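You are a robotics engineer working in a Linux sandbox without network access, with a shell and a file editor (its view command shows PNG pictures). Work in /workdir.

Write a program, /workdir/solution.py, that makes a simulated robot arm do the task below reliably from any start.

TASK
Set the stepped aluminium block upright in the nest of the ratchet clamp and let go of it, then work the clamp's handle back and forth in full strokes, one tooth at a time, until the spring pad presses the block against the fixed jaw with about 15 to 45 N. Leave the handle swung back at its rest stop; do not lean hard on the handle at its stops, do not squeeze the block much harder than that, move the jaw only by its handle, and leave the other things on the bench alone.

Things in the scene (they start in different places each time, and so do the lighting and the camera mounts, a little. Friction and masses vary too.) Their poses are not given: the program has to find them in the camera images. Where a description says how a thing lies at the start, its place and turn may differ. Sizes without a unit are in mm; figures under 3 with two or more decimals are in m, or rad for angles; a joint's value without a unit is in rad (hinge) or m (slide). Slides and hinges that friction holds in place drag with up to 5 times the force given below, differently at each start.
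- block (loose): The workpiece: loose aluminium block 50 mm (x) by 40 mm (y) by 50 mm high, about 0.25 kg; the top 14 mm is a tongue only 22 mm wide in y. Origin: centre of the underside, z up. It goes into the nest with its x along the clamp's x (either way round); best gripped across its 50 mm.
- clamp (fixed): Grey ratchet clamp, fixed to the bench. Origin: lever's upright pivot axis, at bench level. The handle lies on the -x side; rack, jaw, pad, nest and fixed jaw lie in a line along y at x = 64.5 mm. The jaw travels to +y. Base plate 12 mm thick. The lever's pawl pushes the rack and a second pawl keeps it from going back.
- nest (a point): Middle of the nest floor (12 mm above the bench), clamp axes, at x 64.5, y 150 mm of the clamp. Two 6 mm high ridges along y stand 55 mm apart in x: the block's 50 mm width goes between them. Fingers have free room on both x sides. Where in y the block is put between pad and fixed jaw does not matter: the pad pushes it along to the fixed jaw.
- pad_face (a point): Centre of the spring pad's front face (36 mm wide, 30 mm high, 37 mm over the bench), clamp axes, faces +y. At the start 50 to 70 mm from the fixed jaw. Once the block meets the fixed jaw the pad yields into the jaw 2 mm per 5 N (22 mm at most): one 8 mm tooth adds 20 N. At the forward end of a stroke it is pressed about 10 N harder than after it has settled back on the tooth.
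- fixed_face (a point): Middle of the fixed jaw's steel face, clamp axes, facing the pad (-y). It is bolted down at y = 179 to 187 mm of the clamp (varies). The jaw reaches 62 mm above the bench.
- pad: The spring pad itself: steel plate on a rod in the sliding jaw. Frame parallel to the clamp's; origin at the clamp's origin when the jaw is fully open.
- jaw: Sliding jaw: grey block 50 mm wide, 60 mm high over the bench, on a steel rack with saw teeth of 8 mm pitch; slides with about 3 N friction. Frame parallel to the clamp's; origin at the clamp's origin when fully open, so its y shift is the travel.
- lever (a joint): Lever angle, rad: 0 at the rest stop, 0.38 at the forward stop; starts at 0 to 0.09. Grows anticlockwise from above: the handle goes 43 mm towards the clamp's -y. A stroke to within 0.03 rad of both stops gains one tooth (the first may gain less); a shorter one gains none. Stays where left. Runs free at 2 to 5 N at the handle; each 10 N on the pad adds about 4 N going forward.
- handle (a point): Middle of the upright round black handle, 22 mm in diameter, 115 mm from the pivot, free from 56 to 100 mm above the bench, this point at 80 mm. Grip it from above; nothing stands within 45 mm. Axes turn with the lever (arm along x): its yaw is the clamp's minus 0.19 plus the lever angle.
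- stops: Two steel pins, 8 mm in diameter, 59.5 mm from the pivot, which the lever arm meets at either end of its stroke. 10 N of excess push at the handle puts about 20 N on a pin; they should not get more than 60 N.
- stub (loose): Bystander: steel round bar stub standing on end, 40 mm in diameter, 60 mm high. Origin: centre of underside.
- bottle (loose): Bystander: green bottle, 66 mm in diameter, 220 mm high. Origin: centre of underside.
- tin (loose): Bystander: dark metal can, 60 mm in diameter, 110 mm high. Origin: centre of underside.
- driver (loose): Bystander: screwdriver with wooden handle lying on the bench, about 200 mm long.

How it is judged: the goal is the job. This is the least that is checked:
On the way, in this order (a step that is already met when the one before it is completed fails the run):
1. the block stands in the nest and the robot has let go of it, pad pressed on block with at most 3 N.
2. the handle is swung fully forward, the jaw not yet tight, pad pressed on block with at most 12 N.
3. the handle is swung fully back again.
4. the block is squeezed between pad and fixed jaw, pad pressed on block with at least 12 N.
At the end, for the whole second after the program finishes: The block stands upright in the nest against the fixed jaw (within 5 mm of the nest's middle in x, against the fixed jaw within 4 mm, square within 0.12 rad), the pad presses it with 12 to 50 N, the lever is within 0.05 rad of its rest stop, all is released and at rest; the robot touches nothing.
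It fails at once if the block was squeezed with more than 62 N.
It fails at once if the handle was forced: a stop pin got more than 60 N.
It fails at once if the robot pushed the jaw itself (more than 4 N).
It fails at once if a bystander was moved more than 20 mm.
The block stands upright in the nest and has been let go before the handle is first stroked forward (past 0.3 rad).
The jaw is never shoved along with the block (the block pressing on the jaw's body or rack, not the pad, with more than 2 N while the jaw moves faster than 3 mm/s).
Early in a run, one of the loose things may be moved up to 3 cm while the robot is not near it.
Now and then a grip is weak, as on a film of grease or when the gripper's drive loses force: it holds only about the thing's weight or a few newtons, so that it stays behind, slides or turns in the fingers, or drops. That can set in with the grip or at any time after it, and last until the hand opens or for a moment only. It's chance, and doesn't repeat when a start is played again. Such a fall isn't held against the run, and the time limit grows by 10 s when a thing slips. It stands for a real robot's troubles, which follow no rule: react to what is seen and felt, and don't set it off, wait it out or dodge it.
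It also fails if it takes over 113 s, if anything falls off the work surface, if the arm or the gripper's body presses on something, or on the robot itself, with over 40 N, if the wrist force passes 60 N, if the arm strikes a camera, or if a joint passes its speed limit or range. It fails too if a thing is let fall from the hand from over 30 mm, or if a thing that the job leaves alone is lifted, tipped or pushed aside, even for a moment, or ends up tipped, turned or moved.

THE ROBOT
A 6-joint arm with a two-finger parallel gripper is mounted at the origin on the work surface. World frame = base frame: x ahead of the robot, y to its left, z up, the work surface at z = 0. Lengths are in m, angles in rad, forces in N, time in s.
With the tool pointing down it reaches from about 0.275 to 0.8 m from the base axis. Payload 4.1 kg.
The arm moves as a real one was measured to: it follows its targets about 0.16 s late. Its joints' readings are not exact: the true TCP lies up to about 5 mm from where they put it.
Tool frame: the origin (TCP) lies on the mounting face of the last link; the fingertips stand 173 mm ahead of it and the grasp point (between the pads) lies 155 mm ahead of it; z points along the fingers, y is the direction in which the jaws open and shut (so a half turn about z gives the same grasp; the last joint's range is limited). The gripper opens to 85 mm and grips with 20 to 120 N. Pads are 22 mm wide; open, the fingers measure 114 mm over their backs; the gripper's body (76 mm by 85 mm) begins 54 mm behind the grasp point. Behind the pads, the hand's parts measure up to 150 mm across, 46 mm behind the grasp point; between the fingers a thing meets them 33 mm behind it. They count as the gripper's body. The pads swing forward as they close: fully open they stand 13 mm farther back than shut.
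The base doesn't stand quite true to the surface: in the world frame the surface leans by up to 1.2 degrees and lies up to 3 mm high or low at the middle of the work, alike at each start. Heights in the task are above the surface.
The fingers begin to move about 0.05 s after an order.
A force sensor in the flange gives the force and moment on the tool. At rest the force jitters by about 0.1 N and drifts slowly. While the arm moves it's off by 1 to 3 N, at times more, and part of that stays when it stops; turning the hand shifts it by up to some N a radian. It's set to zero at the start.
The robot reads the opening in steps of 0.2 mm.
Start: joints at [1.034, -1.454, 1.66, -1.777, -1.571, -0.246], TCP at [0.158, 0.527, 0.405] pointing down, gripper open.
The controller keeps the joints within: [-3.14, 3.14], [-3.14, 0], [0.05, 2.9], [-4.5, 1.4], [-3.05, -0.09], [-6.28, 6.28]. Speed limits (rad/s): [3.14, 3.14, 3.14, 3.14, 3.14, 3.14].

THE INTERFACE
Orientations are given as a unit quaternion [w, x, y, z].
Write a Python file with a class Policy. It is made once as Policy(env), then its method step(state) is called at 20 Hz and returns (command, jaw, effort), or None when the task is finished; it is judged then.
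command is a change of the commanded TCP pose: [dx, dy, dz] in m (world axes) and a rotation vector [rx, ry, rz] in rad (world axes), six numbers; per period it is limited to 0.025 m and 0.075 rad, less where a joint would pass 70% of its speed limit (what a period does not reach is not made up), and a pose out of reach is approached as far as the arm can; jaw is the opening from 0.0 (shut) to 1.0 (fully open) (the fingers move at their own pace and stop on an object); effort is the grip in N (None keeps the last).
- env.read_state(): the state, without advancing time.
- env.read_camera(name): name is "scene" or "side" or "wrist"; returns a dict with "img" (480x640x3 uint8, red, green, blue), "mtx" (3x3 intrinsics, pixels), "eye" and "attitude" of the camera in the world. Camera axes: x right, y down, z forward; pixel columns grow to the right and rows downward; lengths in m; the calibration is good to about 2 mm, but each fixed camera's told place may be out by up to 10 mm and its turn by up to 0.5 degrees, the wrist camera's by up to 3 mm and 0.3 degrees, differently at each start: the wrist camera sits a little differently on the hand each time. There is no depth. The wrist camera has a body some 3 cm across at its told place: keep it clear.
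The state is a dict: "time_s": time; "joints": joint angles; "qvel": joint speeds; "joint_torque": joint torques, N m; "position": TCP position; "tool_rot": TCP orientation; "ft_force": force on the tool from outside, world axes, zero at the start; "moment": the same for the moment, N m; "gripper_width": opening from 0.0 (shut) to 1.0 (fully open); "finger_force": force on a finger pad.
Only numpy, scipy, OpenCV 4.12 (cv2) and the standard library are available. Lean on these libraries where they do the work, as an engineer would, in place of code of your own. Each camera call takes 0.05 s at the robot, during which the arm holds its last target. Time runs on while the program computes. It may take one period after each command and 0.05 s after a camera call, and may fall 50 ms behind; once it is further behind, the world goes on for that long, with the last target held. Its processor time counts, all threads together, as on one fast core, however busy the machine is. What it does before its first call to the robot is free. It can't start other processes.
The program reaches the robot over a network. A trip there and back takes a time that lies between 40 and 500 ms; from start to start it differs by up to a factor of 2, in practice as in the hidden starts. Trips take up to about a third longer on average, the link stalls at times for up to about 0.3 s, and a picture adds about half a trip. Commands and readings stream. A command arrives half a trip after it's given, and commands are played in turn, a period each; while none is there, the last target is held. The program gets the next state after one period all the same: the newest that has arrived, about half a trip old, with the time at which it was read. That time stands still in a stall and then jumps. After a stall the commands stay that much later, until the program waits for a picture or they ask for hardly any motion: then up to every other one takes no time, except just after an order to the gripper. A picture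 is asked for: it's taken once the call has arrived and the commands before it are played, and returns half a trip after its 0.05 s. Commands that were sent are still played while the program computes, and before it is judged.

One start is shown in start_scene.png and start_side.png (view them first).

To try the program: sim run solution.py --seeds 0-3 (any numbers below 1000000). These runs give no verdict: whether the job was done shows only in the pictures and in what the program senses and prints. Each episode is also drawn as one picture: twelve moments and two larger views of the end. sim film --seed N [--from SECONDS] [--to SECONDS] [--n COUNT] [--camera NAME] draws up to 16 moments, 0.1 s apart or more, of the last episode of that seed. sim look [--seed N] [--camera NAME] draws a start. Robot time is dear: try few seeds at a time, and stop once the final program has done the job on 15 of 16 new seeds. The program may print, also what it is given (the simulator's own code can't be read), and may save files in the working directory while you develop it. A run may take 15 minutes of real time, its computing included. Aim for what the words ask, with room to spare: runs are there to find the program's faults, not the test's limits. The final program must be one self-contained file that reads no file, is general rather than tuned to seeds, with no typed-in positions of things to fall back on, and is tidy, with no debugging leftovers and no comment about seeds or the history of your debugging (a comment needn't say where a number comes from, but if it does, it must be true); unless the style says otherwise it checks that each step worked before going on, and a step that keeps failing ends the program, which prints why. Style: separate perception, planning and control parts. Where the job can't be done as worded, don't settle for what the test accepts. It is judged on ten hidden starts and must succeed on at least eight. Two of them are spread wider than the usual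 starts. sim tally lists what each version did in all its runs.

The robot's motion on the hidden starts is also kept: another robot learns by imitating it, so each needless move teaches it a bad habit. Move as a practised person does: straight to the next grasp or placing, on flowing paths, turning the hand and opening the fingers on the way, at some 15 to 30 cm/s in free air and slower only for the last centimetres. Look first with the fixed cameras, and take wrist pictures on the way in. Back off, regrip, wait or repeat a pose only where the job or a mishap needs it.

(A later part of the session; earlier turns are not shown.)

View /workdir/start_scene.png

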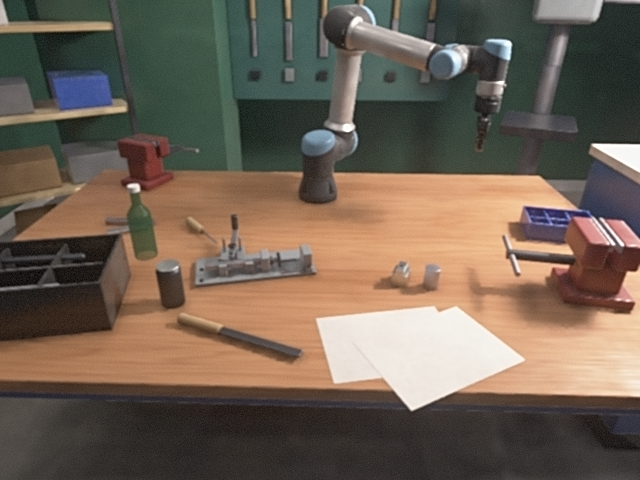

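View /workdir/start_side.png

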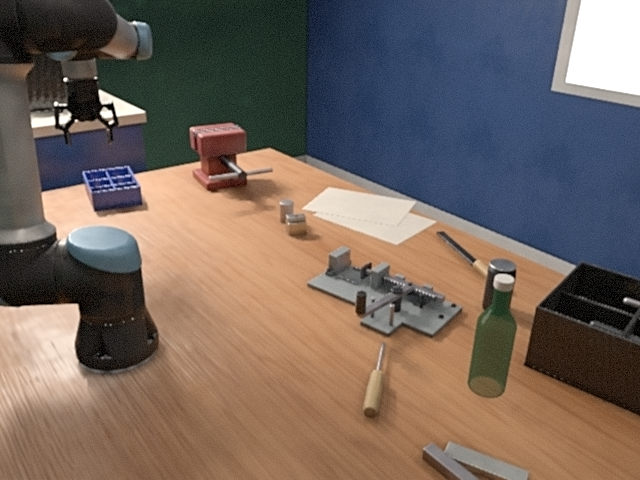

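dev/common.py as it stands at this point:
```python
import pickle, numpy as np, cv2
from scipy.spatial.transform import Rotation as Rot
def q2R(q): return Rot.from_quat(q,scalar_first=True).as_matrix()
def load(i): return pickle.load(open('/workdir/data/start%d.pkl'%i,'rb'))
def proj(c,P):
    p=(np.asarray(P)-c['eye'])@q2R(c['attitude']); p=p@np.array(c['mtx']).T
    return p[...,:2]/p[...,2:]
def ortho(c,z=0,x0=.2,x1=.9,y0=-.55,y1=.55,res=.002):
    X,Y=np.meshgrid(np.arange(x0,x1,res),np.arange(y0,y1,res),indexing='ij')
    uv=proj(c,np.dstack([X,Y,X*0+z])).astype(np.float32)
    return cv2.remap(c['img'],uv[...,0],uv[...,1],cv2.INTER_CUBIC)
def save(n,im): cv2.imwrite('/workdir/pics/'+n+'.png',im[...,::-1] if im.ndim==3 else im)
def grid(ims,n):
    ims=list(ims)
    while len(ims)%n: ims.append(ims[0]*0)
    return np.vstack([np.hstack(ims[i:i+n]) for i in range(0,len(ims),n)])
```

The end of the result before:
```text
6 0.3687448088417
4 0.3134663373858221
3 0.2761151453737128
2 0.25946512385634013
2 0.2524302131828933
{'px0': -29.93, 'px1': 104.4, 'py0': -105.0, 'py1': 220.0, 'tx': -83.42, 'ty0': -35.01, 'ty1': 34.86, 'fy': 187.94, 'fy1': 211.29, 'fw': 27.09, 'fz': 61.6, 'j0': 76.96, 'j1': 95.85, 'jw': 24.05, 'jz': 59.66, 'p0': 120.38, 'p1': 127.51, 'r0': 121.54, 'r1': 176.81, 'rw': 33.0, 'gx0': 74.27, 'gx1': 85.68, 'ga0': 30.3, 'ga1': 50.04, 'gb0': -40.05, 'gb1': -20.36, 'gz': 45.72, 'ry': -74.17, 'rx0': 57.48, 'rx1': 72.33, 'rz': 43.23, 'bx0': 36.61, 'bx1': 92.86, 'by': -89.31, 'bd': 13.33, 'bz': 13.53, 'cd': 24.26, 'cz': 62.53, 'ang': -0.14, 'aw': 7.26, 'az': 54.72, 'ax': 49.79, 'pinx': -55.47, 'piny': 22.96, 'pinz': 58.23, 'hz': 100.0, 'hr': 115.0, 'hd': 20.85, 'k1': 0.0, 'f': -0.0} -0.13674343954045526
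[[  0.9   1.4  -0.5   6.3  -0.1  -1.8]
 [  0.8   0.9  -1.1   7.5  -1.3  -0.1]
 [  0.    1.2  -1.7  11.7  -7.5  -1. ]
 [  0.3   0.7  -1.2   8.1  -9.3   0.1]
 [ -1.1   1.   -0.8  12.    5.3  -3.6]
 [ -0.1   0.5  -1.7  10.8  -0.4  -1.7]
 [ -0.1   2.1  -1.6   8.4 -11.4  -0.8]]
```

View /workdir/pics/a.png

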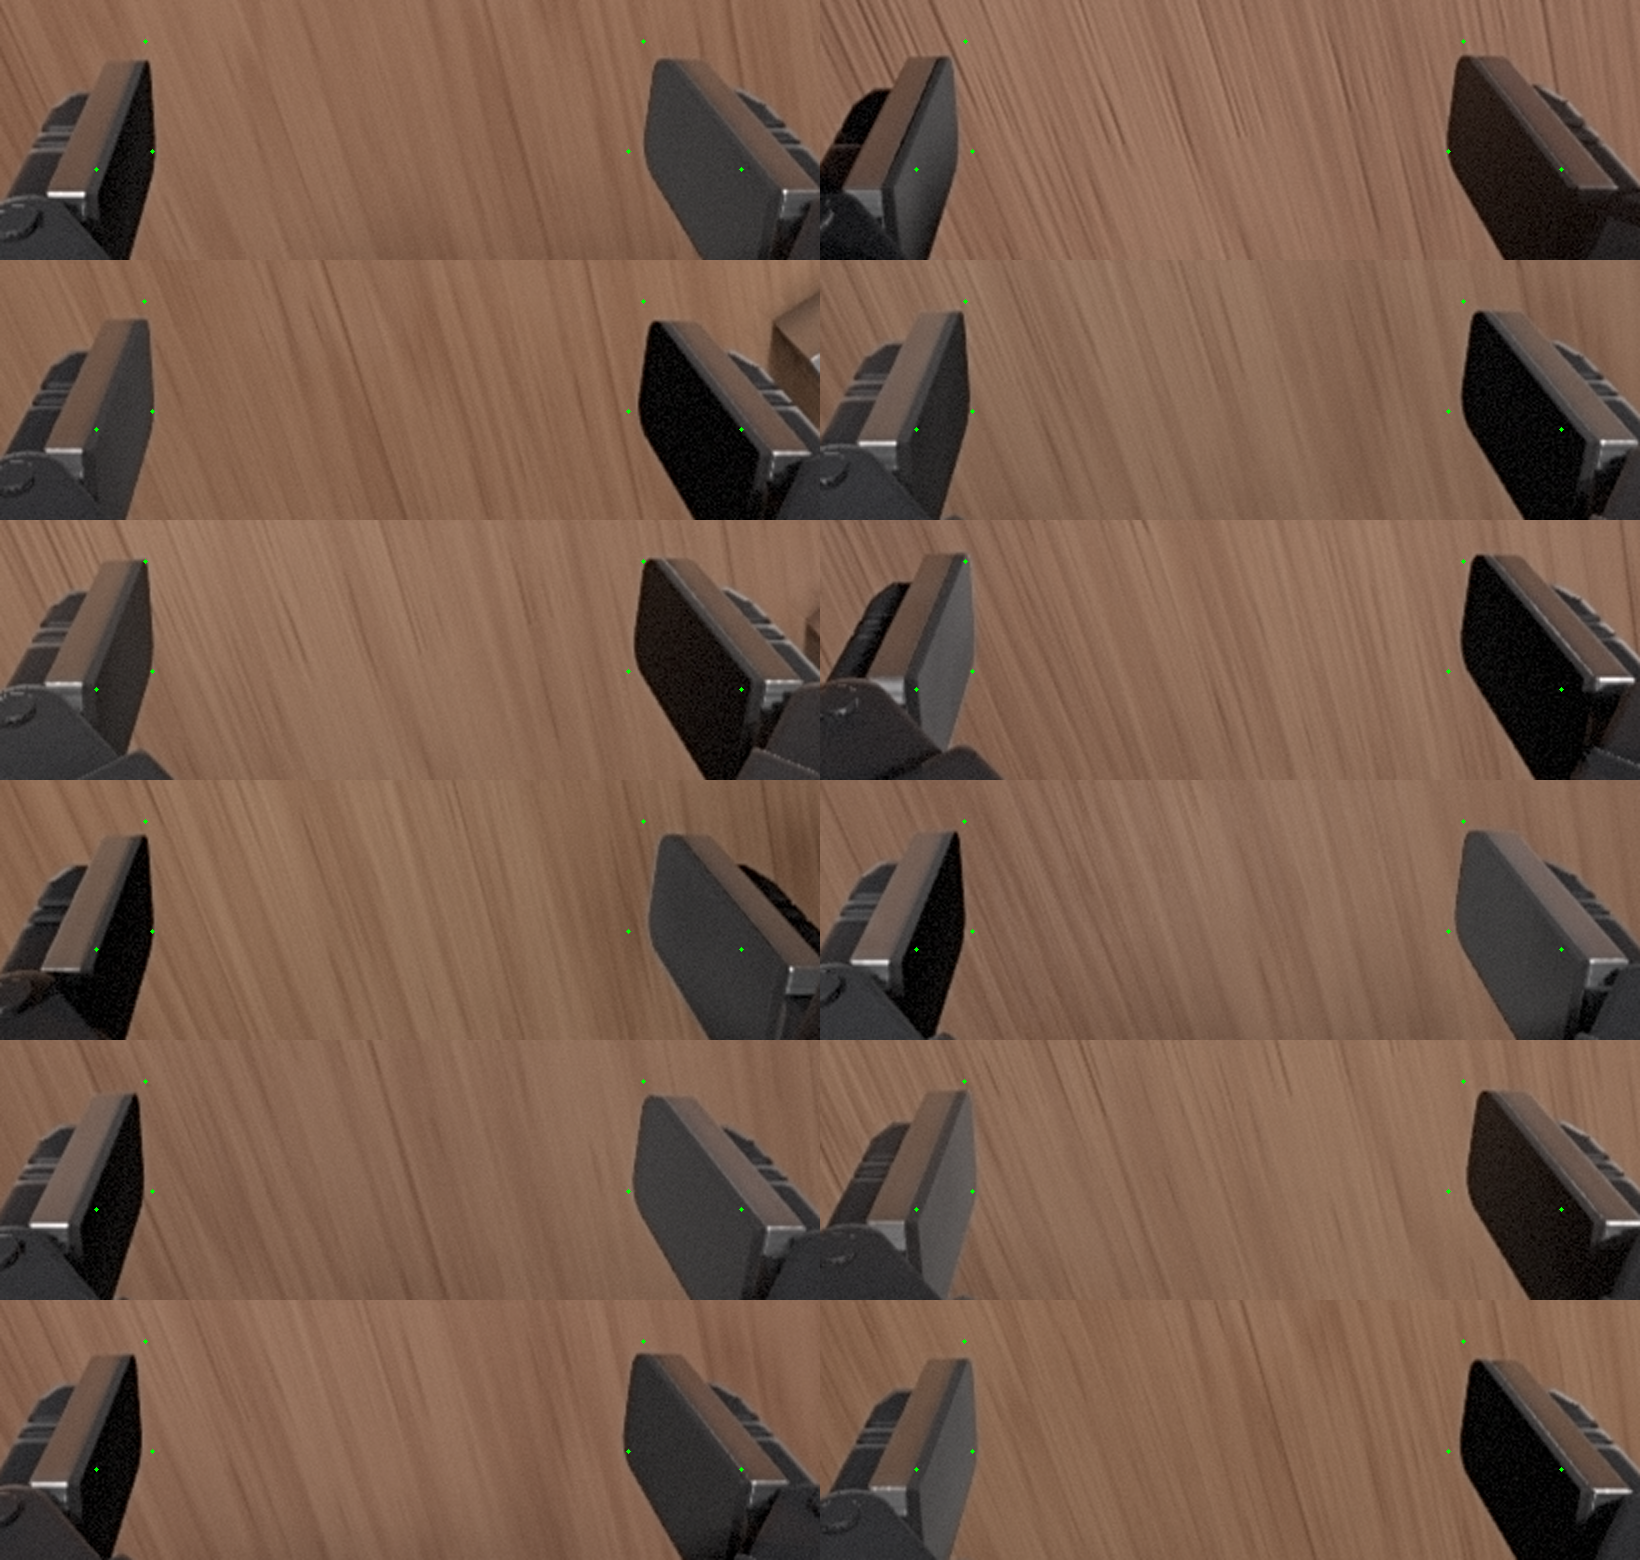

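```bash
cd /workdir/dev; cat > p0_head.py <<'E'
"""Set the stepped block in the ratchet clamp and tighten the clamp by its handle.

Perception fits edge models of the block, the clamp and the finger pads to the pictures.
Planning turns the fitted poses into tool poses, timed paths and a number of strokes.
Control streams the paths to the arm, watches grip and force, and checks every step.

Poses are 4x4 matrices. Lengths are in metres, except the models' sizes, which are in mm.
"""
from collections import deque, namedtuple
from dataclasses import dataclass, replace
from functools import cached_property

import cv2
import numpy as np
from scipy.interpolate import BSpline
from scipy.optimize import least_squares
from scipy.spatial.transform import Rotation

cv2.setNumThreads(1)

# --------------------------------------------------------------------------------------
# Facts about the robot and the job
# --------------------------------------------------------------------------------------

MM = 1e-3
PERIOD = 0.05
UP = np.array([0.0, 0.0, 1.0])

FULL_OPENING = 85 * MM
GRASP_DEPTH = 155 * MM          # from the TCP to the grasp point

BLOCK_SIZE = np.array([50, 40, 50]) * MM
NEST_X = 64.5 * MM
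NEST_FLOOR = 12 * MM
FIXED_FACE_RANGE = (179 * MM, 187 * MM)
START_GAP_RANGE = (50 * MM, 70 * MM)
LEVER_ARM = 115 * MM
LEVER_SWING = 0.38
HANDLE_DIAMETER = 22 * MM
TOOTH = 8 * MM
PAD_STIFFNESS = 2500.0          # N/m
PAD_OVERSHOOT = 10.0            # N more on the pad at the forward stop than on the tooth
HANDLE_RATIO = 0.4              # N at the handle per N on the pad


class Failure(Exception):
    """The job cannot go on; the message says why."""


def pose(position=(0, 0, 0), rotvec=(0, 0, 0)):
    matrix = np.eye(4)
    matrix[:3, :3] = cv2.Rodrigues(np.array(rotvec, float))[0]
    matrix[:3, 3] = position
    return matrix


def quaternion_pose(position, quaternion):
    return pose(position, Rotation.from_quat(quaternion, scalar_first=True).as_rotvec())


def turned(yaw):
    return pose(rotvec=yaw * UP)


def apply(frame, points):
    return np.asarray(points) @ frame[:3, :3].T + frame[:3, 3]


def yaw_of(frame):
    return np.arctan2(frame[1, 0], frame[0, 0])


def turn_between(start, end):
    """Rotation vector, in world axes, from one pose to another."""
    return Rotation.from_matrix(end[:3, :3] @ start[:3, :3].T).as_rotvec()


def unit(vectors):
    return vectors / np.maximum(np.linalg.norm(vectors, axis=-1, keepdims=True), 1e-12)


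E
cat > p1_models.py <<'E'
# --------------------------------------------------------------------------------------
# Perception: models
# --------------------------------------------------------------------------------------

class Prism:
    """Convex upright prism. `shows` names the edges that can be relied on in a picture."""

    def __init__(self, outline, heights, shows):
        outline = np.array(outline, float)
        self.low, self.high = (np.c_[outline, np.full(len(outline), z)] * MM for z in heights)
        self.sides = np.roll(self.low, -1, axis=0) - self.low
        walls = unit(np.cross(self.sides, UP))
        self.normals = np.r_[walls, [UP, -UP]]
        self.offsets = np.r_[(walls * self.low).sum(1), self.high[0, 2], -self.low[0, 2]]
        self.shows = shows

    def edges(self, eye):
        """Start points and spans of the edges that face the eye."""
        facing = self.normals @ eye > self.offsets
        walls, before = facing[:-2], np.roll(facing[:-2], 1)
        kinds = {"top": (self.high, self.sides, walls | facing[-2]),
                 "foot": (self.low, self.sides, walls | facing[-1]),
                 "corners": (self.low, self.high - self.low, walls | before),
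                 "flanks": (self.low, self.high - self.low, walls ^ before)}
        return [(start[seen], span[seen]) for start, span, seen in map(kinds.get, self.shows)]

    def hides(self, eye, points):
        """Which of the lines of sight pass through the prism."""
        slope = self.normals @ (points - eye).T + 1e-12
        crossing = (self.offsets - 0.2 * MM - self.normals @ eye)[:, None] / slope
        return np.where(slope < 0, crossing, 0).max(0) < np.where(slope > 0, crossing, 1).min(0)


def box(x, y, z, shows=("top",)):
    return Prism([(x[0], y[0]), (x[1], y[0]), (x[1], y[1]), (x[0], y[1])], z, shows)


def rod(x, y, diameter, z, shows=("top",)):
    angles = np.linspace(0, 2 * np.pi, 16, endpoint=False)
    return Prism(np.c_[np.cos(angles), np.sin(angles)] * diameter / 2 + (x, y), z, shows)


BLOCK = [box((-25, 25), (-20, 20), (0, 36), ("top", "foot", "corners")),
         box((-25, 25), (-11, 11), (36, 50), ("top", "corners")),
         rod(0, 0, 11, (49, 50))]
STUB = [rod(0, 0, 40, (0, 60), ("top", "foot", "flanks"))]

PLATE = [box((-30, 104.5), (-105, 220), (0, 12)), box((-83.5, -30), (-35, 35), (0, 12))]
CLAMP_BASE = PLATE + [
    box((31.7, 37), (121.5, 177), (12, 18)), box((92, 97.3), (121.5, 177), (12, 18)),  # ridges
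    box((74.3, 85.7), (30, 50), (12, 46)), box((74.3, 85.7), (-40, -20), (12, 46)),    # guides
    rod(36.5, -89.3, 13.5, (12, 14)), rod(92.7, -89.3, 13.5, (12, 14)),                # bolts
    rod(-55.2, 22.9, 8, (12, 58.5)), rod(-55.2, -22.9, 8, (12, 58.5)),                 # stops
    rod(0, 0, 24.7, (55, 62))]                                                         # pivot
# The fixed jaw has y = 0 on its face, the sliding jaw on the face of its pad.
FIXED_JAW = [box((37.4, 91.6), (1.5, 24.9), (12, 62))]
SLIDING_JAW = [box((46.5, 82.5), (-7.5, -0.4), (22, 52)),
               box((40.4, 88.6), (-51, -32), (12, 60)),
               box((57.5, 72.3), (-202, -50), (28, 43.3))]
LEVER = [box((-115, 50), (-7.3, 7.3), (46, 55)), rod(-115, 0, 21.8, (56, 100), ("top", "flanks"))]

# The pads of the fully open gripper, in the tool frame.
FINGER_PADS = [box((-11, 11), y, (122, 158.5), ("top", "corners"))
               for y in ((-50, -42.7), (42.7, 50))]


@dataclass(frozen=True)
class Clamp:
    """Where the clamp stands and how its moving parts are set."""
    frame: np.ndarray
    fixed_y: float = np.mean(FIXED_FACE_RANGE)
    pad_y: float = np.mean(FIXED_FACE_RANGE) - np.mean(START_GAP_RANGE)  # spring relaxed
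    lever: float = 0.0

    def lever_frame(self, angle):
        return self.frame @ turned(angle - LEVER_SWING / 2)

    def bodies(self):
        return [(CLAMP_BASE, self.frame),
                (FIXED_JAW, self.frame @ pose((0, self.fixed_y, 0))),
                (SLIDING_JAW, self.frame @ pose((0, self.pad_y, 0))),
                (LEVER, self.lever_frame(self.lever))]


E
cat > p2_match.py <<'E'
# --------------------------------------------------------------------------------------
# Perception: matching models to pictures. A body is a pair (list of prisms, pose).
# --------------------------------------------------------------------------------------

class View:
    """One calibrated picture. Rows from `last_row` down are not used for matching."""
    DIRECTIONS = 8

    def __init__(self, image, matrix, frame, last_row=480):
        self.image, self.matrix, self.frame, self.last_row = image, matrix, frame, last_row
        self.eye = frame[:3, 3]
        self.projection = frame[:3, :3] @ np.transpose(matrix)

    def project(self, points):
        rays = (points - self.eye) @ self.projection
        return rays[..., :2] / rays[..., 2:]

    def project_edges(self, points, tangents):
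        """Pixels of edge points, and the unit normals of the edges in the picture."""
        pixels = self.project(points)
        along = unit(self.project(points + tangents * MM) - pixels)
        return pixels, along[:, ::-1] * (-1, 1)

    def covers(self, points):
        pixels = self.project(points)
        return ((pixels > 3) & (pixels < (self.image.shape[1] - 4, self.last_row - 4))).all(-1)

    @cached_property
    def tones(self):
        """The picture on a log scale, where contrast hardly depends on the lighting."""
        return cv2.GaussianBlur(np.log(self.image + np.float32(25)), (0, 0), 0.7)

    @cached_property
    def edge_maps(self):
        """Edge strength from 0 to 1, for each direction of the edge normal."""
        gx, gy = (cv2.Sobel(self.tones, -1, dx, 1 - dx, scale=1 / 8) for dx in (1, 0))
        xx, xy, yy = (cv2.transform(g, np.ones((1, 3))) for g in (gx * gx, gx * gy, gy * gy))
        angles = np.linspace(0, np.pi, self.DIRECTIONS, endpoint=False, dtype=np.float32)
        across = np.array([np.sqrt(abs(c * c * xx + 2 * c * s * xy + s * s * yy))
                           for c, s in zip(np.cos(angles), np.sin(angles))])
        excess = np.maximum(across - np.roll(across, self.DIRECTIONS // 2, axis=0), 0)
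        return excess / (excess + 0.06)


def look_up(image, pixels):
    return cv2.remap(image, pixels.astype(np.float32), None, cv2.INTER_LINEAR)


def visible_edges(view, body, others=(), spacing=3 * MM):
    """Points and tangents, in the body's frame, along those of its edges that can be seen."""
    prisms, frame = body
    eye = apply(np.linalg.inv(frame), view.eye)
    starts, spans = map(np.vstack, zip(*(e for prism in prisms for e in prism.edges(eye))))
    counts = np.maximum(np.linalg.norm(spans, axis=1) // spacing, 1).astype(int)
    edge = np.repeat(np.arange(len(counts)), counts)
    share = (np.cumsum(counts)[edge] - np.arange(len(edge)) - 0.5) / counts[edge]
    points = starts[edge] + share[:, None] * spans[edge]
    world = apply(frame, points)
    seen = view.covers(world)
    for other_prisms, other_frame in [body, *others]:
        local = apply(np.linalg.inv(other_frame), np.r_[[view.eye], world])
        for prism in other_prisms:
            seen &= ~prism.hides(local[0], local[1:])
    return points[seen], unit(spans[edge][seen])


def edge_scores(view, body, shifts=((0, 0, 0),), others=(), spacing=5 * MM):
    """Mean edge strength under the body's edges, for each of a number of world shifts."""
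    points, tangents = visible_edges(view, body, others, spacing)
    if len(points) < 5:
        return np.zeros(len(shifts))
    points = apply(body[1], points)
    _, normals = view.project_edges(points, tangents @ body[1][:3, :3].T)
    angles = np.arctan2(normals[:, 1], normals[:, 0])
    layers = np.rint(angles / np.pi * view.DIRECTIONS).astype(np.int32) % view.DIRECTIONS
    u, v, depth = (np.float32((points - view.eye) @ view.projection).T.copy()[:, None, :]
                   + np.float32(shifts @ view.projection).T.copy()[:, :, None])
    _, height, width = view.edge_maps.shape
    rows = np.int32(v / depth + 0.5).clip(0, height - 1)
    columns = np.int32(u / depth + 0.5).clip(0, width - 1)
    return view.edge_maps.take((layers * height + rows) * width + columns).mean(1)


def level_shifts(reach, step):
    """Grid of level shifts that fills a disc."""
    ticks = np.arange(-reach, reach + step / 2, step)
    shifts = np.stack(np.meshgrid(ticks, ticks, [0.0]), axis=-1).reshape(-1, 3)
    return shifts[np.linalg.norm(shifts, axis=1) <= reach]


def best_shift(view, body, shifts, others=()):
    """Score and pose of the body at the shift that suits the picture best."""
    scores = edge_scores(view, body, shifts, others)
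    return scores.max(), pose(shifts[scores.argmax()]) @ body[1]


def nearest_edges(view, pixels, normals, reach):
    """Search along each normal for a strong, near edge: its distance, and if there is one."""
    steps = np.arange(-reach - 0.75, reach + 0.8, 0.25)
    profiles = look_up(view.tones, pixels[:, None] + steps[:, None] * normals[:, None])
    contrast = np.linalg.norm(profiles[:, 4:] - profiles[:, :-4], axis=2)
    contrast = cv2.GaussianBlur(contrast, (7, 1), 1.5)
    inner, steps = contrast[:, 1:-1], steps[3:-3]
    peaks = (inner >= contrast[:, :-2]) & (inner >= contrast[:, 2:]) & (inner > 0.025)
    merit = peaks * inner * np.exp(-(steps / reach) ** 2)
    return steps[merit.argmax(1)], peaks.any(1)


def fit_edges(view, bodies_at, spreads, reaches=(4, 2.5, 1.5), others=()):
    """Adjust parameters, starting at zero, until `bodies_at(parameters)` lie on the edges.

    `spreads` says how far off each parameter may be at the start. Returns the parameters
    and, for each body, the share of its visible edges that the picture bears out.
    """
    spreads = np.array(spreads)
    scaled = np.zeros(len(spreads))

    def misses(values):
        return [((view.project(apply(frame, points)) - targets) * normals).sum(1)
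                for (_, frame), (points, targets, normals)
                in zip(bodies_at(values * spreads), matches)]

    bodies = bodies_at(scaled)
    samples = [visible_edges(view, body, [*bodies[:i], *bodies[i + 1:], *others])
               for i, body in enumerate(bodies)]
    for reach in reaches:
        matches = []
        for (_, frame), (points, tangents) in zip(bodies_at(scaled * spreads), samples):
            pixels, normals = view.project_edges(apply(frame, points), tangents @ frame[:3, :3].T)
            found = np.zeros(0, bool)
            if len(points):
                distances, found = nearest_edges(view, pixels, normals, reach)
                pixels += distances[:, None] * normals
            matches.append((points[found], pixels[found], normals[found]))
        scaled = least_squares(lambda values: np.concatenate([*misses(values), *[values / 2] * 8]),
                               scaled, loss="soft_l1", f_scale=0.5, max_nfev=6).x
    support = [np.sum(abs(miss) < 1) / max(len(points), 1)
               for miss, (points, _) in zip(misses(scaled), samples)]
    return scaled * spreads, support


E
cat > t1.py <<'E'
from common import *
import time
exec(''.join(open(f).read() for f in ('p0_head.py','p1_models.py','p2_match.py')))
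def V(c,**k): return View(c['img'],c['mtx'],quaternion_pose(c['eye'],c['attitude']),**k)
X=[]
for i in range(16):
    d=load(i);T=quaternion_pose(d['state']['position'],d['state']['tool_rot']);v=V(d['wrist']);t=time.time()
    s,F=best_shift(v,(FINGER_PADS,T),level_shifts(5*MM,.4*MM))
    x,sup=fit_edges(v,lambda x:[(FINGER_PADS,F@pose(x))],[3*MM]*3)
    e=(np.linalg.inv(T)@F@pose(x))[:3,3]*1e3;X.append(e);print(i,round(s,2),np.round(e,2),np.round(sup,2),round(time.time()-t,3))
print(np.mean(X,0),np.std(X,0))
E
OMP_NUM_THREADS=1 python3 t1.py
python3 -c "
from common import *
ims=[]
for i in (0,1,6,8,11,12):
  for n in ('scene','side'):
    im=cv2.GaussianBlur(load(i)[n]['img'],(0,0),.8).astype(float)
    w=(im[...,0]-im[...,2])/(im.sum(2)+30)
    ims.append(np.uint8(np.clip(w*900,0,255))[120:400])
save('a',grid(ims,3))"
```

View /workdir/pics/a.png

```text
0 0.52 [-0.16  1.18 -0.51] [0.53] 0.056
1 0.59 [ 0.64 -1.71 -0.57] [0.74] 0.023
2 0.6 [-1.52  0.81  0.17] [0.58] 0.024
3 0.56 [ 1.41  0.27 -1.34] [0.6] 0.024
4 0.6 [1.38 0.63 0.08] [0.59] 0.02
5 0.66 [3.26 0.99 0.95] [0.62] 0.02
6 0.49 [ 1.15  0.99 -2.51] [0.6] 0.022
7 0.56 [ 1.07 -0.68 -0.76] [0.61] 0.021
8 0.53 [ 0.13 -0.91 -0.6 ] [0.69] 0.022
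9 0.55 [ 1.32  1.47 -0.88] [0.59] 0.024
10 0.64 [-0.86 -1.68  1.11] [0.48] 0.022
11 0.66 [-1.34  1.16  0.65] [0.73] 0.021
12 0.58 [ 2.51  0.05 -1.87] [0.66] 0.02
13 0.53 [ 1.29  1.74 -1.25] [0.66] 0.02
14 0.54 [ 0.09  1.   -0.44] [0.6] 0.022
15 0.54 [ 2.08 -2.41 -1.7 ] [0.64] 0.023
[ 0.77755703  0.18100711 -0.59057351] [1.29111332 1.23342699 0.98528048]
```

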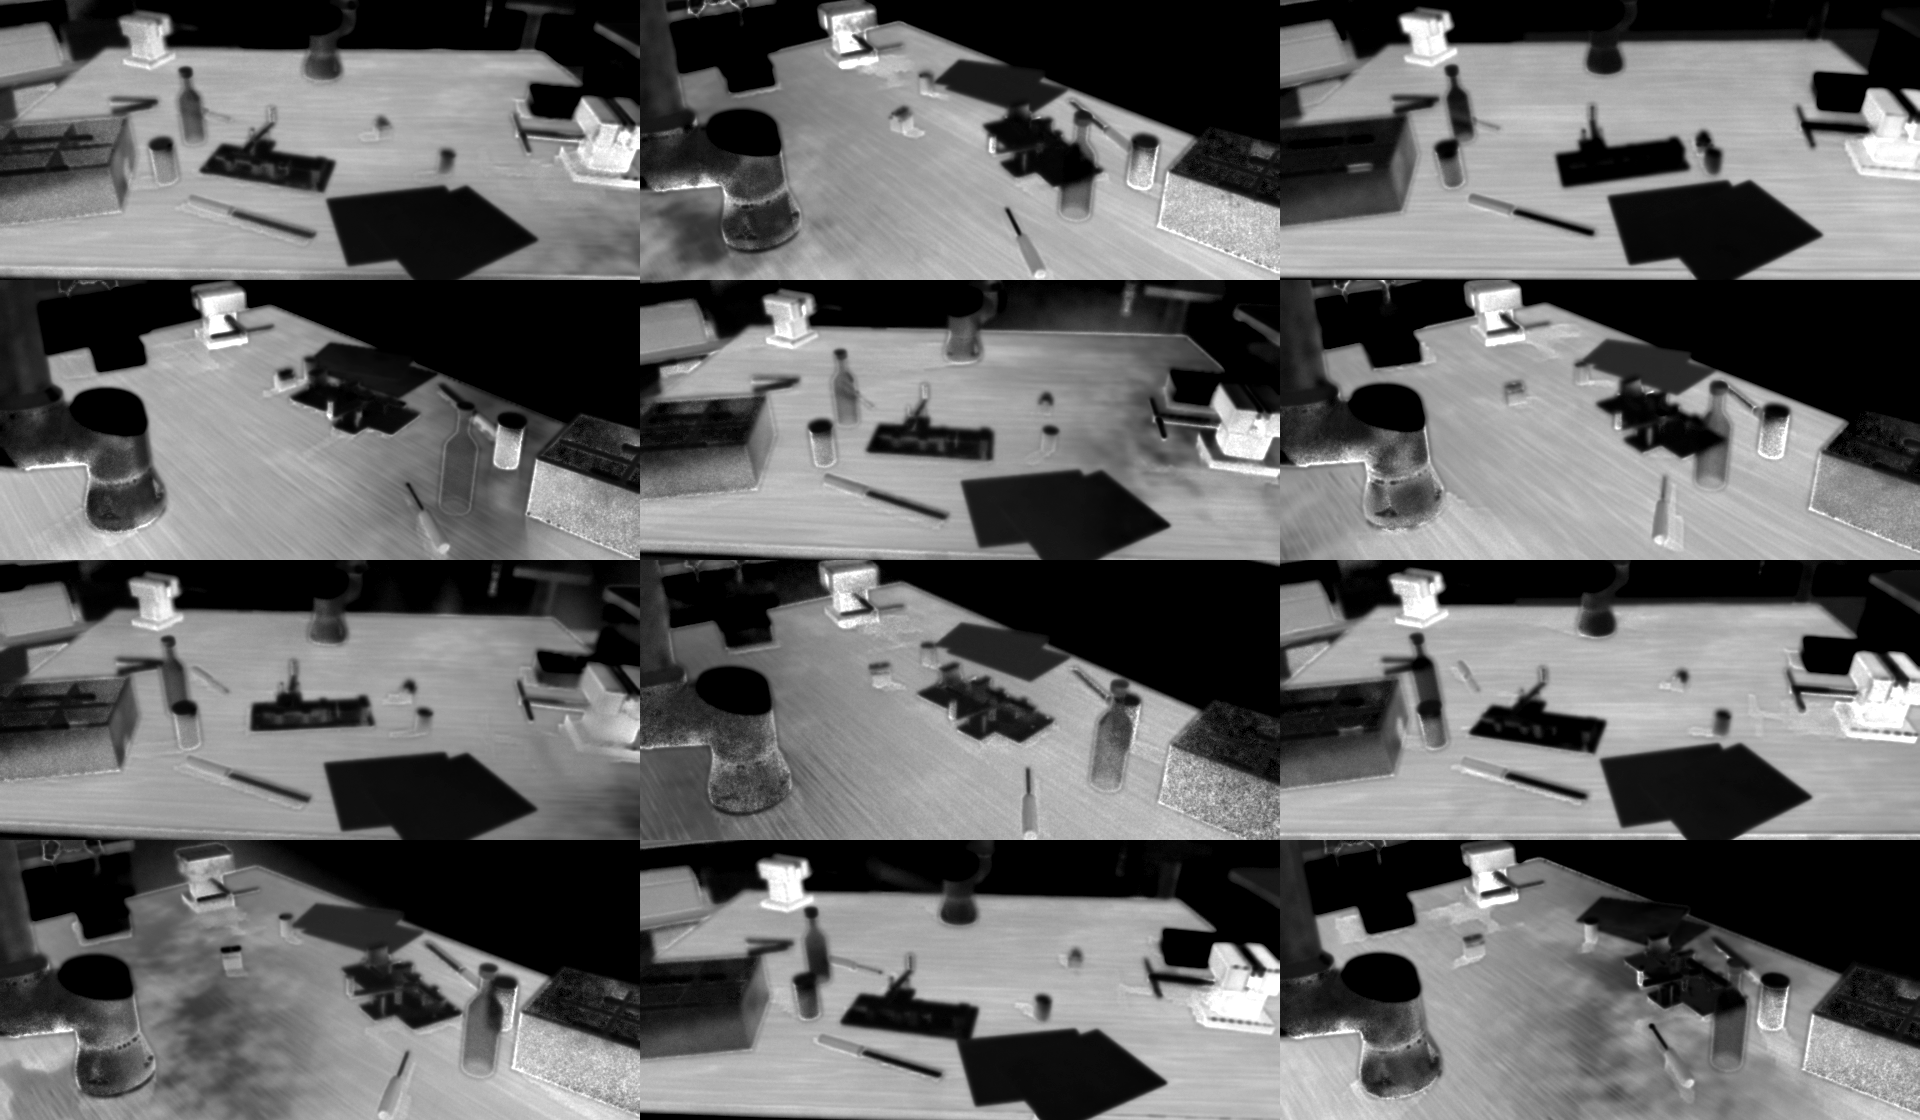

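```bash
cd /workdir/dev; ls . ../data; cat > p3_find.py <<'E'
# --------------------------------------------------------------------------------------
# Perception: finding the things with the fixed cameras
# --------------------------------------------------------------------------------------

MAP_STEP = 5 * MM
MAP_POINTS = np.stack(np.meshgrid(np.arange(0.1, 0.95, MAP_STEP), np.arange(-0.7, 0.7, MAP_STEP),
                                  [0.0], indexing="ij"), axis=-1)[:, :, 0]
IN_REACH = abs(np.linalg.norm(MAP_POINTS, axis=-1) - 0.54) < 0.27
CAMERA_DISCORD = 30 * MM        # how far apart two cameras may put the same thing


def greyness(view):
    """From 0 on the wooden bench to 1 on metal and grey paint."""
    red, green, blue = cv2.split(cv2.GaussianBlur(np.float32(view.image), (0, 0), 0.8))
    warmth = (red - blue) / (red + green + blue + 30)
    wood = np.median(look_up(warmth, view.project(MAP_POINTS))[IN_REACH])
    return np.clip(1 - warmth / wood, 0, 1)


def map_peaks(values, count, apart):
    """Indices of the highest local maxima of a bench map."""
    size = 2 * int(apart / MAP_STEP) + 1
    cells = np.argwhere((values == cv2.dilate(values, np.ones((size, size)))) & IN_REACH)
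    return sorted(map(tuple, cells), key=lambda cell: -values[cell])[:count]


def find_clamp(scene, side):
    """Rough pose of the clamp: a grey patch of its outline that also shows its edges."""
    grey = look_up(greyness(scene), scene.project(MAP_POINTS + NEST_FLOOR * UP))
    half = int(0.27 / MAP_STEP)
    grey = cv2.copyMakeBorder(grey, *[half] * 4, cv2.BORDER_REPLICATE)
    yaws = np.linspace(-np.pi, np.pi, 40, endpoint=False)
    likeness = []
    for yaw in yaws:
        plate = np.zeros((2 * half + 1, 2 * half + 1), np.float32)
        for prism in PLATE:
            corners = apply(turned(yaw), prism.high)[:, 1::-1] / MAP_STEP + half
            cv2.fillConvexPoly(plate, np.int32(np.rint(corners)), 1)
        rim = cv2.dilate(plate, np.ones((11, 11))) - plate
        likeness.append(cv2.matchTemplate(grey, plate / plate.sum() - rim / rim.sum(),
                                          cv2.TM_CCORR))
    likeness = np.array(likeness)
    guesses = [pose(MAP_POINTS[i, j], (yaws[likeness[:, i, j].argmax()] + turn) * UP)
               for i, j in map_peaks(likeness.max(0), 3, 0.05)
               for turn in np.linspace(-0.12, 0.12, 7)]
    shifts = level_shifts(24 * MM, 3 * MM)
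    score, frame = max((best_shift(scene, (CLAMP_BASE, guess), shifts) for guess in guesses),
                       key=lambda found: found[0])
    if score < 0.25:
        raise Failure("the clamp is not to be seen")
    _, other = best_shift(side, (CLAMP_BASE, frame), level_shifts(CAMERA_DISCORD, 3 * MM))
    return Clamp((frame + other) / 2)


def grey_spots(scene, height, count):
    """Places on the bench where something small and grey is seen at the given height."""
    grey = greyness(scene)
    spots = cv2.morphologyEx(grey, cv2.MORPH_TOPHAT, np.ones((23, 23)))
    spots = cv2.GaussianBlur(spots, (0, 0), 3) - cv2.GaussianBlur(spots, (0, 0), 9)
    spots = look_up(spots, scene.project(MAP_POINTS + height * UP))
    return [MAP_POINTS[cell] for cell in map_peaks(spots, count, 0.02) if spots[cell] > 0.08]


def match_in_both(scene, side, prisms, guesses):
    """Score and pose of the guess that, shifted a little, suits both pictures best."""
    near, far = level_shifts(21 * MM, 3 * MM), level_shifts(CAMERA_DISCORD, 3 * MM)
    results = []
    for guess in guesses:
        score, frame = best_shift(scene, (prisms, guess), near)
        other_score, other = best_shift(side, (prisms, frame), far)
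        results.append(((score + other_score) / 2, (frame + other) / 2))
    return max(results, key=lambda found: found[0])


def on_clamp(clamp, point, margin):
    local = apply(np.linalg.inv(clamp.frame), point)[:2]
    return any(((local > prism.low[0, :2] - margin) & (local < prism.low[2, :2] + margin)).all()
               for prism in PLATE)


E
cat > lib.py <<'E'
from common import *
import time,glob
exec(''.join(open(f).read() for f in sorted(glob.glob('/workdir/dev/p[0-9]_*.py'))))
def V(c,**k): return View(c['img'],c['mtx'],quaternion_pose(c['eye'],c['attitude']),**k)
def draw(v,bodies,s=2,crop=None,sp=3e-3):
    im=cv2.resize(v.image,None,fx=s,fy=s,interpolation=cv2.INTER_CUBIC)
    for i,b in enumerate(bodies):
        P,_=visible_edges(v,b,bodies[:i]+bodies[i+1:],sp)
        for q in v.project(apply(b[1],P)): cv2.circle(im,tuple(np.int32(np.round((q+.5)*s-.5))),1,(0,255,0),-1)
    if crop is not None:
        c,h=crop;u=np.int32(v.project(np.array(c))*s);im=cv2.getRectSubPix(im,(2*h,2*h),(float(u[0]),float(u[1])))
    return im
E
cat > t2.py <<'E'
from lib import *
ims=[]
for i in range(16):
    d=load(i);a,b=V(d['scene']),V(d['side']);t=time.time()
    c=find_clamp(a,b);print(i,np.round(c.frame[:2,3],3),round(yaw_of(c.frame),2),'sc %.2f'%best_shift(a,(CLAMP_BASE,c.frame),level_shifts(.02,.002))[0],round(time.time()-t,2));t=time.time()
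    R=[]
    for p in grey_spots(a,.045,40):
        if on_clamp(c,p,.015): continue
        sb,F=match_in_both(a,b,BLOCK,[pose(p,y*UP) for y in np.arange(12)*np.pi/12]);ss,_=match_in_both(a,b,STUB,[pose(p)])
        R.append((sb,ss,F))
    R.sort(key=lambda r:-r[0])
    print('    ',len(R),round(time.time()-t,2),' | '.join('%.2f %.2f (%.2f %.2f %.1f)'%(r[0],r[1],*r[2][:2,3],yaw_of(r[2])) for r in R[:4]))
E
export OMP_NUM_THREADS=1 OPENBLAS_NUM_THREADS=1; python3 t2.py
```

```text
.:
ba.py
cap.py
common.py
core.py
p0_head.py
p1_models.py
p2_match.py
survey.py
t1.py
tri.py

../data:
start0.pkl
start1.pkl
start10.pkl
start11.pkl
start12.pkl
start13.pkl
start14.pkl
start15.pkl
start2.pkl
start3.pkl
start4.pkl
start5.pkl
start6.pkl
start7.pkl
start8.pkl
start9.pkl
survey.pkl
0 [ 0.568 -0.189] -0.24 sc 0.49 0.23
     18 0.23 0.38 0.25 (0.50 0.58 0.0) | 0.37 0.32 (0.60 -0.44 2.1) | 0.37 0.41 (0.30 0.68 0.5) | 0.36 0.31 (0.60 -0.44 2.1)
1 [ 0.608 -0.022] 0.2 sc 0.40 0.13
     17 0.21 0.42 0.29 (0.52 0.55 0.5) | 0.41 0.40 (0.64 -0.41 2.1) | 0.36 0.35 (0.52 -0.39 2.1) | 0.36 0.32 (0.29 0.66 2.6)
2 [ 0.567 -0.104] -0.2 sc 0.50 0.13
     22 0.27 0.45 0.28 (0.53 0.62 0.5) | 0.38 0.34 (0.36 0.34 0.3) | 0.38 0.29 (0.53 0.59 1.8) | 0.34 0.31 (0.64 -0.40 1.8)
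3 [ 0.591 -0.066] 0.04 sc 0.51 0.12
     21 0.27 0.50 0.32 (0.55 0.62 0.5) | 0.50 0.45 (0.22 0.70 0.5) | 0.42 0.44 (0.72 -0.32 2.1) | 0.41 0.29 (0.52 0.56 0.5)
4 [ 0.575 -0.191] -0.2 sc 0.44 0.16
     18 0.22 0.38 0.37 (0.62 -0.45 2.1) | 0.38 0.39 (0.29 0.66 2.6) | 0.37 0.25 (0.52 0.63 1.8) | 0.35 0.31 (0.36 0.30 0.5)
5 [ 0.574 -0.165] -0.12 sc 0.44 0.16
     20 0.27 0.43 0.38 (0.47 0.09 0.0) | 0.41 0.43 (0.68 -0.36 2.1) | 0.39 0.31 (0.51 0.58 1.6) | 0.38 0.59 (0.63 0.28 2.6)
6 [ 0.567 -0.118] -0.04 sc 0.45 0.18
     19 0.23 0.49 0.48 (0.21 0.72 1.3) | 0.40 0.20 (0.52 0.60 1.6) | 0.40 0.37 (0.41 0.26 2.9) | 0.37 0.30 (0.64 -0.36 2.1)
7 [ 0.537 -0.2  ] -0.16 sc 0.50 0.12
     21 0.26 0.41 0.34 (0.47 0.23 2.6) | 0.36 0.24 (0.50 0.59 0.5) | 0.36 0.35 (0.67 -0.37 2.1) | 0.35 0.40 (0.30 0.67 0.5)
8 [ 0.535 -0.097] 0.12 sc 0.48 0.15
     18 0.2 0.45 0.36 (0.23 0.71 1.3) | 0.36 0.38 (0.66 -0.35 1.8) | 0.34 0.30 (0.53 0.56 0.3) | 0.31 0.29 (0.60 0.56 0.0)
9 [ 0.577 -0.064] 0.16 sc 0.47 0.13
     22 0.25 0.41 0.33 (0.60 -0.41 2.1) | 0.40 0.29 (0.39 0.18 0.0) | 0.40 0.41 (0.29 0.67 2.6) | 0.37 0.37 (0.70 -0.36 1.8)
10 [ 0.538 -0.157] -0.2 sc 0.41 0.15
     16 0.2 0.39 0.33 (0.43 0.18 0.0) | 0.35 0.23 (0.52 0.60 0.3) | 0.33 0.28 (0.65 -0.38 2.1) | 0.32 0.34 (0.54 -0.35 2.1)
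11 [ 0.594 -0.187] -0.24 sc 0.48 0.13
     21 0.25 0.49 0.37 (0.42 0.25 2.6) | 0.41 0.38 (0.63 -0.44 2.1) | 0.39 0.41 (0.64 -0.44 0.5) | 0.36 0.27 (0.52 0.62 1.6)
12 [ 0.628 -0.149] -0.16 sc 0.45 0.14
     17 0.21 0.38 0.35 (0.73 -0.33 1.8) | 0.37 0.32 (0.54 0.57 0.3) | 0.37 0.35 (0.61 -0.39 2.1) | 0.35 0.47 (0.65 0.23 2.4)
13 [ 0.598 -0.201] -0.12 sc 0.51 0.14
     22 0.27 0.42 0.34 (0.43 0.35 2.9) | 0.42 0.36 (0.52 0.57 0.3) | 0.40 0.39 (0.69 -0.37 2.1) | 0.39 0.40 (0.31 0.66 2.6)
14 [ 0.649 -0.026] 0.2 sc 0.45 0.15
     17 0.22 0.40 0.31 (0.57 0.31 0.5) | 0.40 0.34 (0.53 0.58 2.1) | 0.38 0.41 (0.29 0.67 2.6) | 0.38 0.40 (0.71 -0.29 2.1)
15 [ 0.61  -0.132] -0.24 sc 0.47 0.14
     21 0.28 0.44 0.35 (0.53 0.57 2.1) | 0.43 0.37 (0.75 -0.30 2.1) | 0.41 0.37 (0.50 -0.29 2.4) | 0.41 0.39 (0.65 -0.36 2.1)
```

```bash
cd /workdir/dev; python3 - <<'E'
s=open('p3_find.py').read()
s=s.replace('''def match_in_both(''','''def bare_share(view, point):
    """Share of a ring around a block-sized thing at the point that looks like bare bench."""
    def tint(colours):
        return colours / (colours.sum(-1, keepdims=True) + 30)

    wood = np.median(look_up(view.image, view.project(MAP_POINTS[IN_REACH][None, ::40]))[0], 0)
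    angles = np.linspace(0, 2 * np.pi, 48, endpoint=False)
    circle = np.c_[np.cos(angles), np.sin(angles)] @ view.frame[:3, :2].T
    rings = point + 25 * MM * UP + np.multiply.outer([46 * MM, 54 * MM], circle)
    colours = np.float32(look_up(view.image, view.project(rings)))
    return np.mean((np.linalg.norm(tint(colours) - tint(wood), axis=-1) < 0.07)
                   & (colours.sum(-1) > 0.4 * wood.sum()))


def match_in_both(''')
open('p3_find.py','w').write(s)
E
cat > t2.py <<'E'
from lib import *
ims=[]
for i in range(16):
    d=load(i);a,b=V(d['scene']),V(d['side'])
    c=find_clamp(a,b);t=time.time()
    R=[]
    for p in grey_spots(a,.045,40):
        w=bare_share(a,p)
        if on_clamp(c,p,.015) or w<.4: continue
        sb,F=match_in_both(a,b,BLOCK,[pose(p,y*UP) for y in np.arange(18)*np.pi/18]);ss,_=match_in_both(a,b,STUB,[pose(p)])
        R.append((sb,ss,F,w))
    R.sort(key=lambda r:-(2*r[0]-r[1])*r[3])
    print(i,len(R),round(time.time()-t,2),' | '.join('%.2f %.2f w%.2f (%.2f %.2f %.1f)'%(r[0],r[1],r[3],*r[2][:2,3],yaw_of(r[2])) for r in R[:4]))
    for v in (a,b):
        F=best_shift(v,(BLOCK,R[0][2]),level_shifts(.02,.002))[1]
        ims.append(draw(v,[(BLOCK,F)],5,(F[:3,3]+.025*UP,110)))
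save('a',grid(ims,8))
E
export OMP_NUM_THREADS=1 OPENBLAS_NUM_THREADS=1; python3 t2.py
```

View /workdir/pics/a.png

```text
0 18 0.4 0.38 0.25 w0.91 (0.50 0.58 0.2) | 0.33 0.24 w1.00 (0.44 0.17 0.3) | 0.37 0.32 w0.85 (0.60 -0.44 2.1) | 0.32 0.22 w0.77 (0.70 -0.29 2.1)
1 17 0.38 0.42 0.29 w0.86 (0.52 0.55 0.5) | 0.41 0.40 w0.81 (0.64 -0.41 2.1) | 0.29 0.19 w0.80 (0.36 -0.51 1.9) | 0.34 0.33 w0.80 (0.62 0.26 1.4)
2 21 0.5 0.45 0.28 w0.77 (0.53 0.62 0.5) | 0.40 0.34 w1.00 (0.36 0.34 0.3) | 0.38 0.29 w0.93 (0.53 0.59 1.9) | 0.32 0.28 w0.86 (0.56 0.55 0.0)
3 21 0.44 0.50 0.32 w0.79 (0.55 0.62 0.5) | 0.42 0.32 w1.00 (0.41 0.17 3.0) | 0.41 0.29 w0.91 (0.52 0.56 0.5) | 0.30 0.20 w1.00 (0.36 -0.30 0.5)
4 18 0.41 0.37 0.31 w1.00 (0.35 0.29 0.7) | 0.36 0.27 w0.91 (0.50 0.58 0.2) | 0.37 0.25 w0.84 (0.52 0.63 0.7) | 0.42 0.37 w0.65 (0.62 -0.44 1.9)
5 20 0.46 0.43 0.38 w1.00 (0.47 0.09 0.0) | 0.39 0.31 w0.93 (0.51 0.58 1.6) | 0.41 0.43 w0.81 (0.67 -0.37 1.9) | 0.30 0.26 w0.90 (0.58 0.52 0.7)
6 19 0.45 0.39 0.37 w1.00 (0.41 0.26 3.0) | 0.37 0.30 w0.79 (0.64 -0.36 2.1) | 0.23 0.16 w0.95 (0.37 -0.57 1.6) | 0.40 0.20 w0.44 (0.52 0.60 1.6)
7 21 0.45 0.42 0.34 w1.00 (0.47 0.23 2.4) | 0.37 0.24 w0.93 (0.51 0.59 0.3) | 0.34 0.26 w0.93 (0.57 0.58 0.0) | 0.31 0.26 w1.00 (0.33 -0.33 0.5)
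8 18 0.39 0.35 0.30 w0.90 (0.56 0.57 1.9) | 0.30 0.25 w0.90 (0.48 0.56 1.6) | 0.44 0.36 w0.61 (0.24 0.71 1.7) | 0.29 0.27 w1.00 (0.46 0.24 2.6)
9 21 0.51 0.40 0.29 w1.00 (0.39 0.18 0.0) | 0.35 0.30 w0.91 (0.50 0.58 1.4) | 0.41 0.33 w0.71 (0.60 -0.41 2.1) | 0.39 0.37 w0.81 (0.69 -0.36 1.9)
10 16 0.32 0.39 0.33 w1.00 (0.43 0.18 0.0) | 0.35 0.23 w0.90 (0.52 0.60 0.3) | 0.33 0.28 w0.92 (0.65 -0.38 2.1) | 0.26 0.19 w0.88 (0.46 0.60 1.4)
11 20 0.44 0.49 0.37 w1.00 (0.42 0.25 2.6) | 0.31 0.24 w1.00 (0.35 -0.42 0.5) | 0.32 0.27 w0.91 (0.53 0.55 2.3) | 0.36 0.27 w0.73 (0.52 0.62 1.6)
12 17 0.39 0.37 0.32 w0.88 (0.54 0.57 2.1) | 0.40 0.35 w0.82 (0.73 -0.33 1.9) | 0.38 0.32 w0.77 (0.75 -0.24 0.9) | 0.29 0.25 w1.00 (0.40 0.36 3.0)
13 22 0.49 0.42 0.34 w1.00 (0.43 0.34 3.0) | 0.42 0.36 w0.90 (0.52 0.56 0.2) | 0.30 0.21 w0.94 (0.42 -0.33 0.9) | 0.40 0.39 w0.81 (0.69 -0.37 2.1)
14 17 0.39 0.40 0.34 w0.91 (0.53 0.58 2.1) | 0.40 0.31 w0.84 (0.57 0.31 0.5) | 0.29 0.18 w1.00 (0.40 -0.31 0.9) | 0.38 0.40 w0.96 (0.71 -0.29 2.1)
15 21 0.45 0.41 0.34 w1.00 (0.52 0.19 0.3) | 0.44 0.35 w0.89 (0.53 0.57 2.1) | 0.33 0.26 w1.00 (0.48 -0.24 2.3) | 0.43 0.37 w0.80 (0.75 -0.30 2.1)
```

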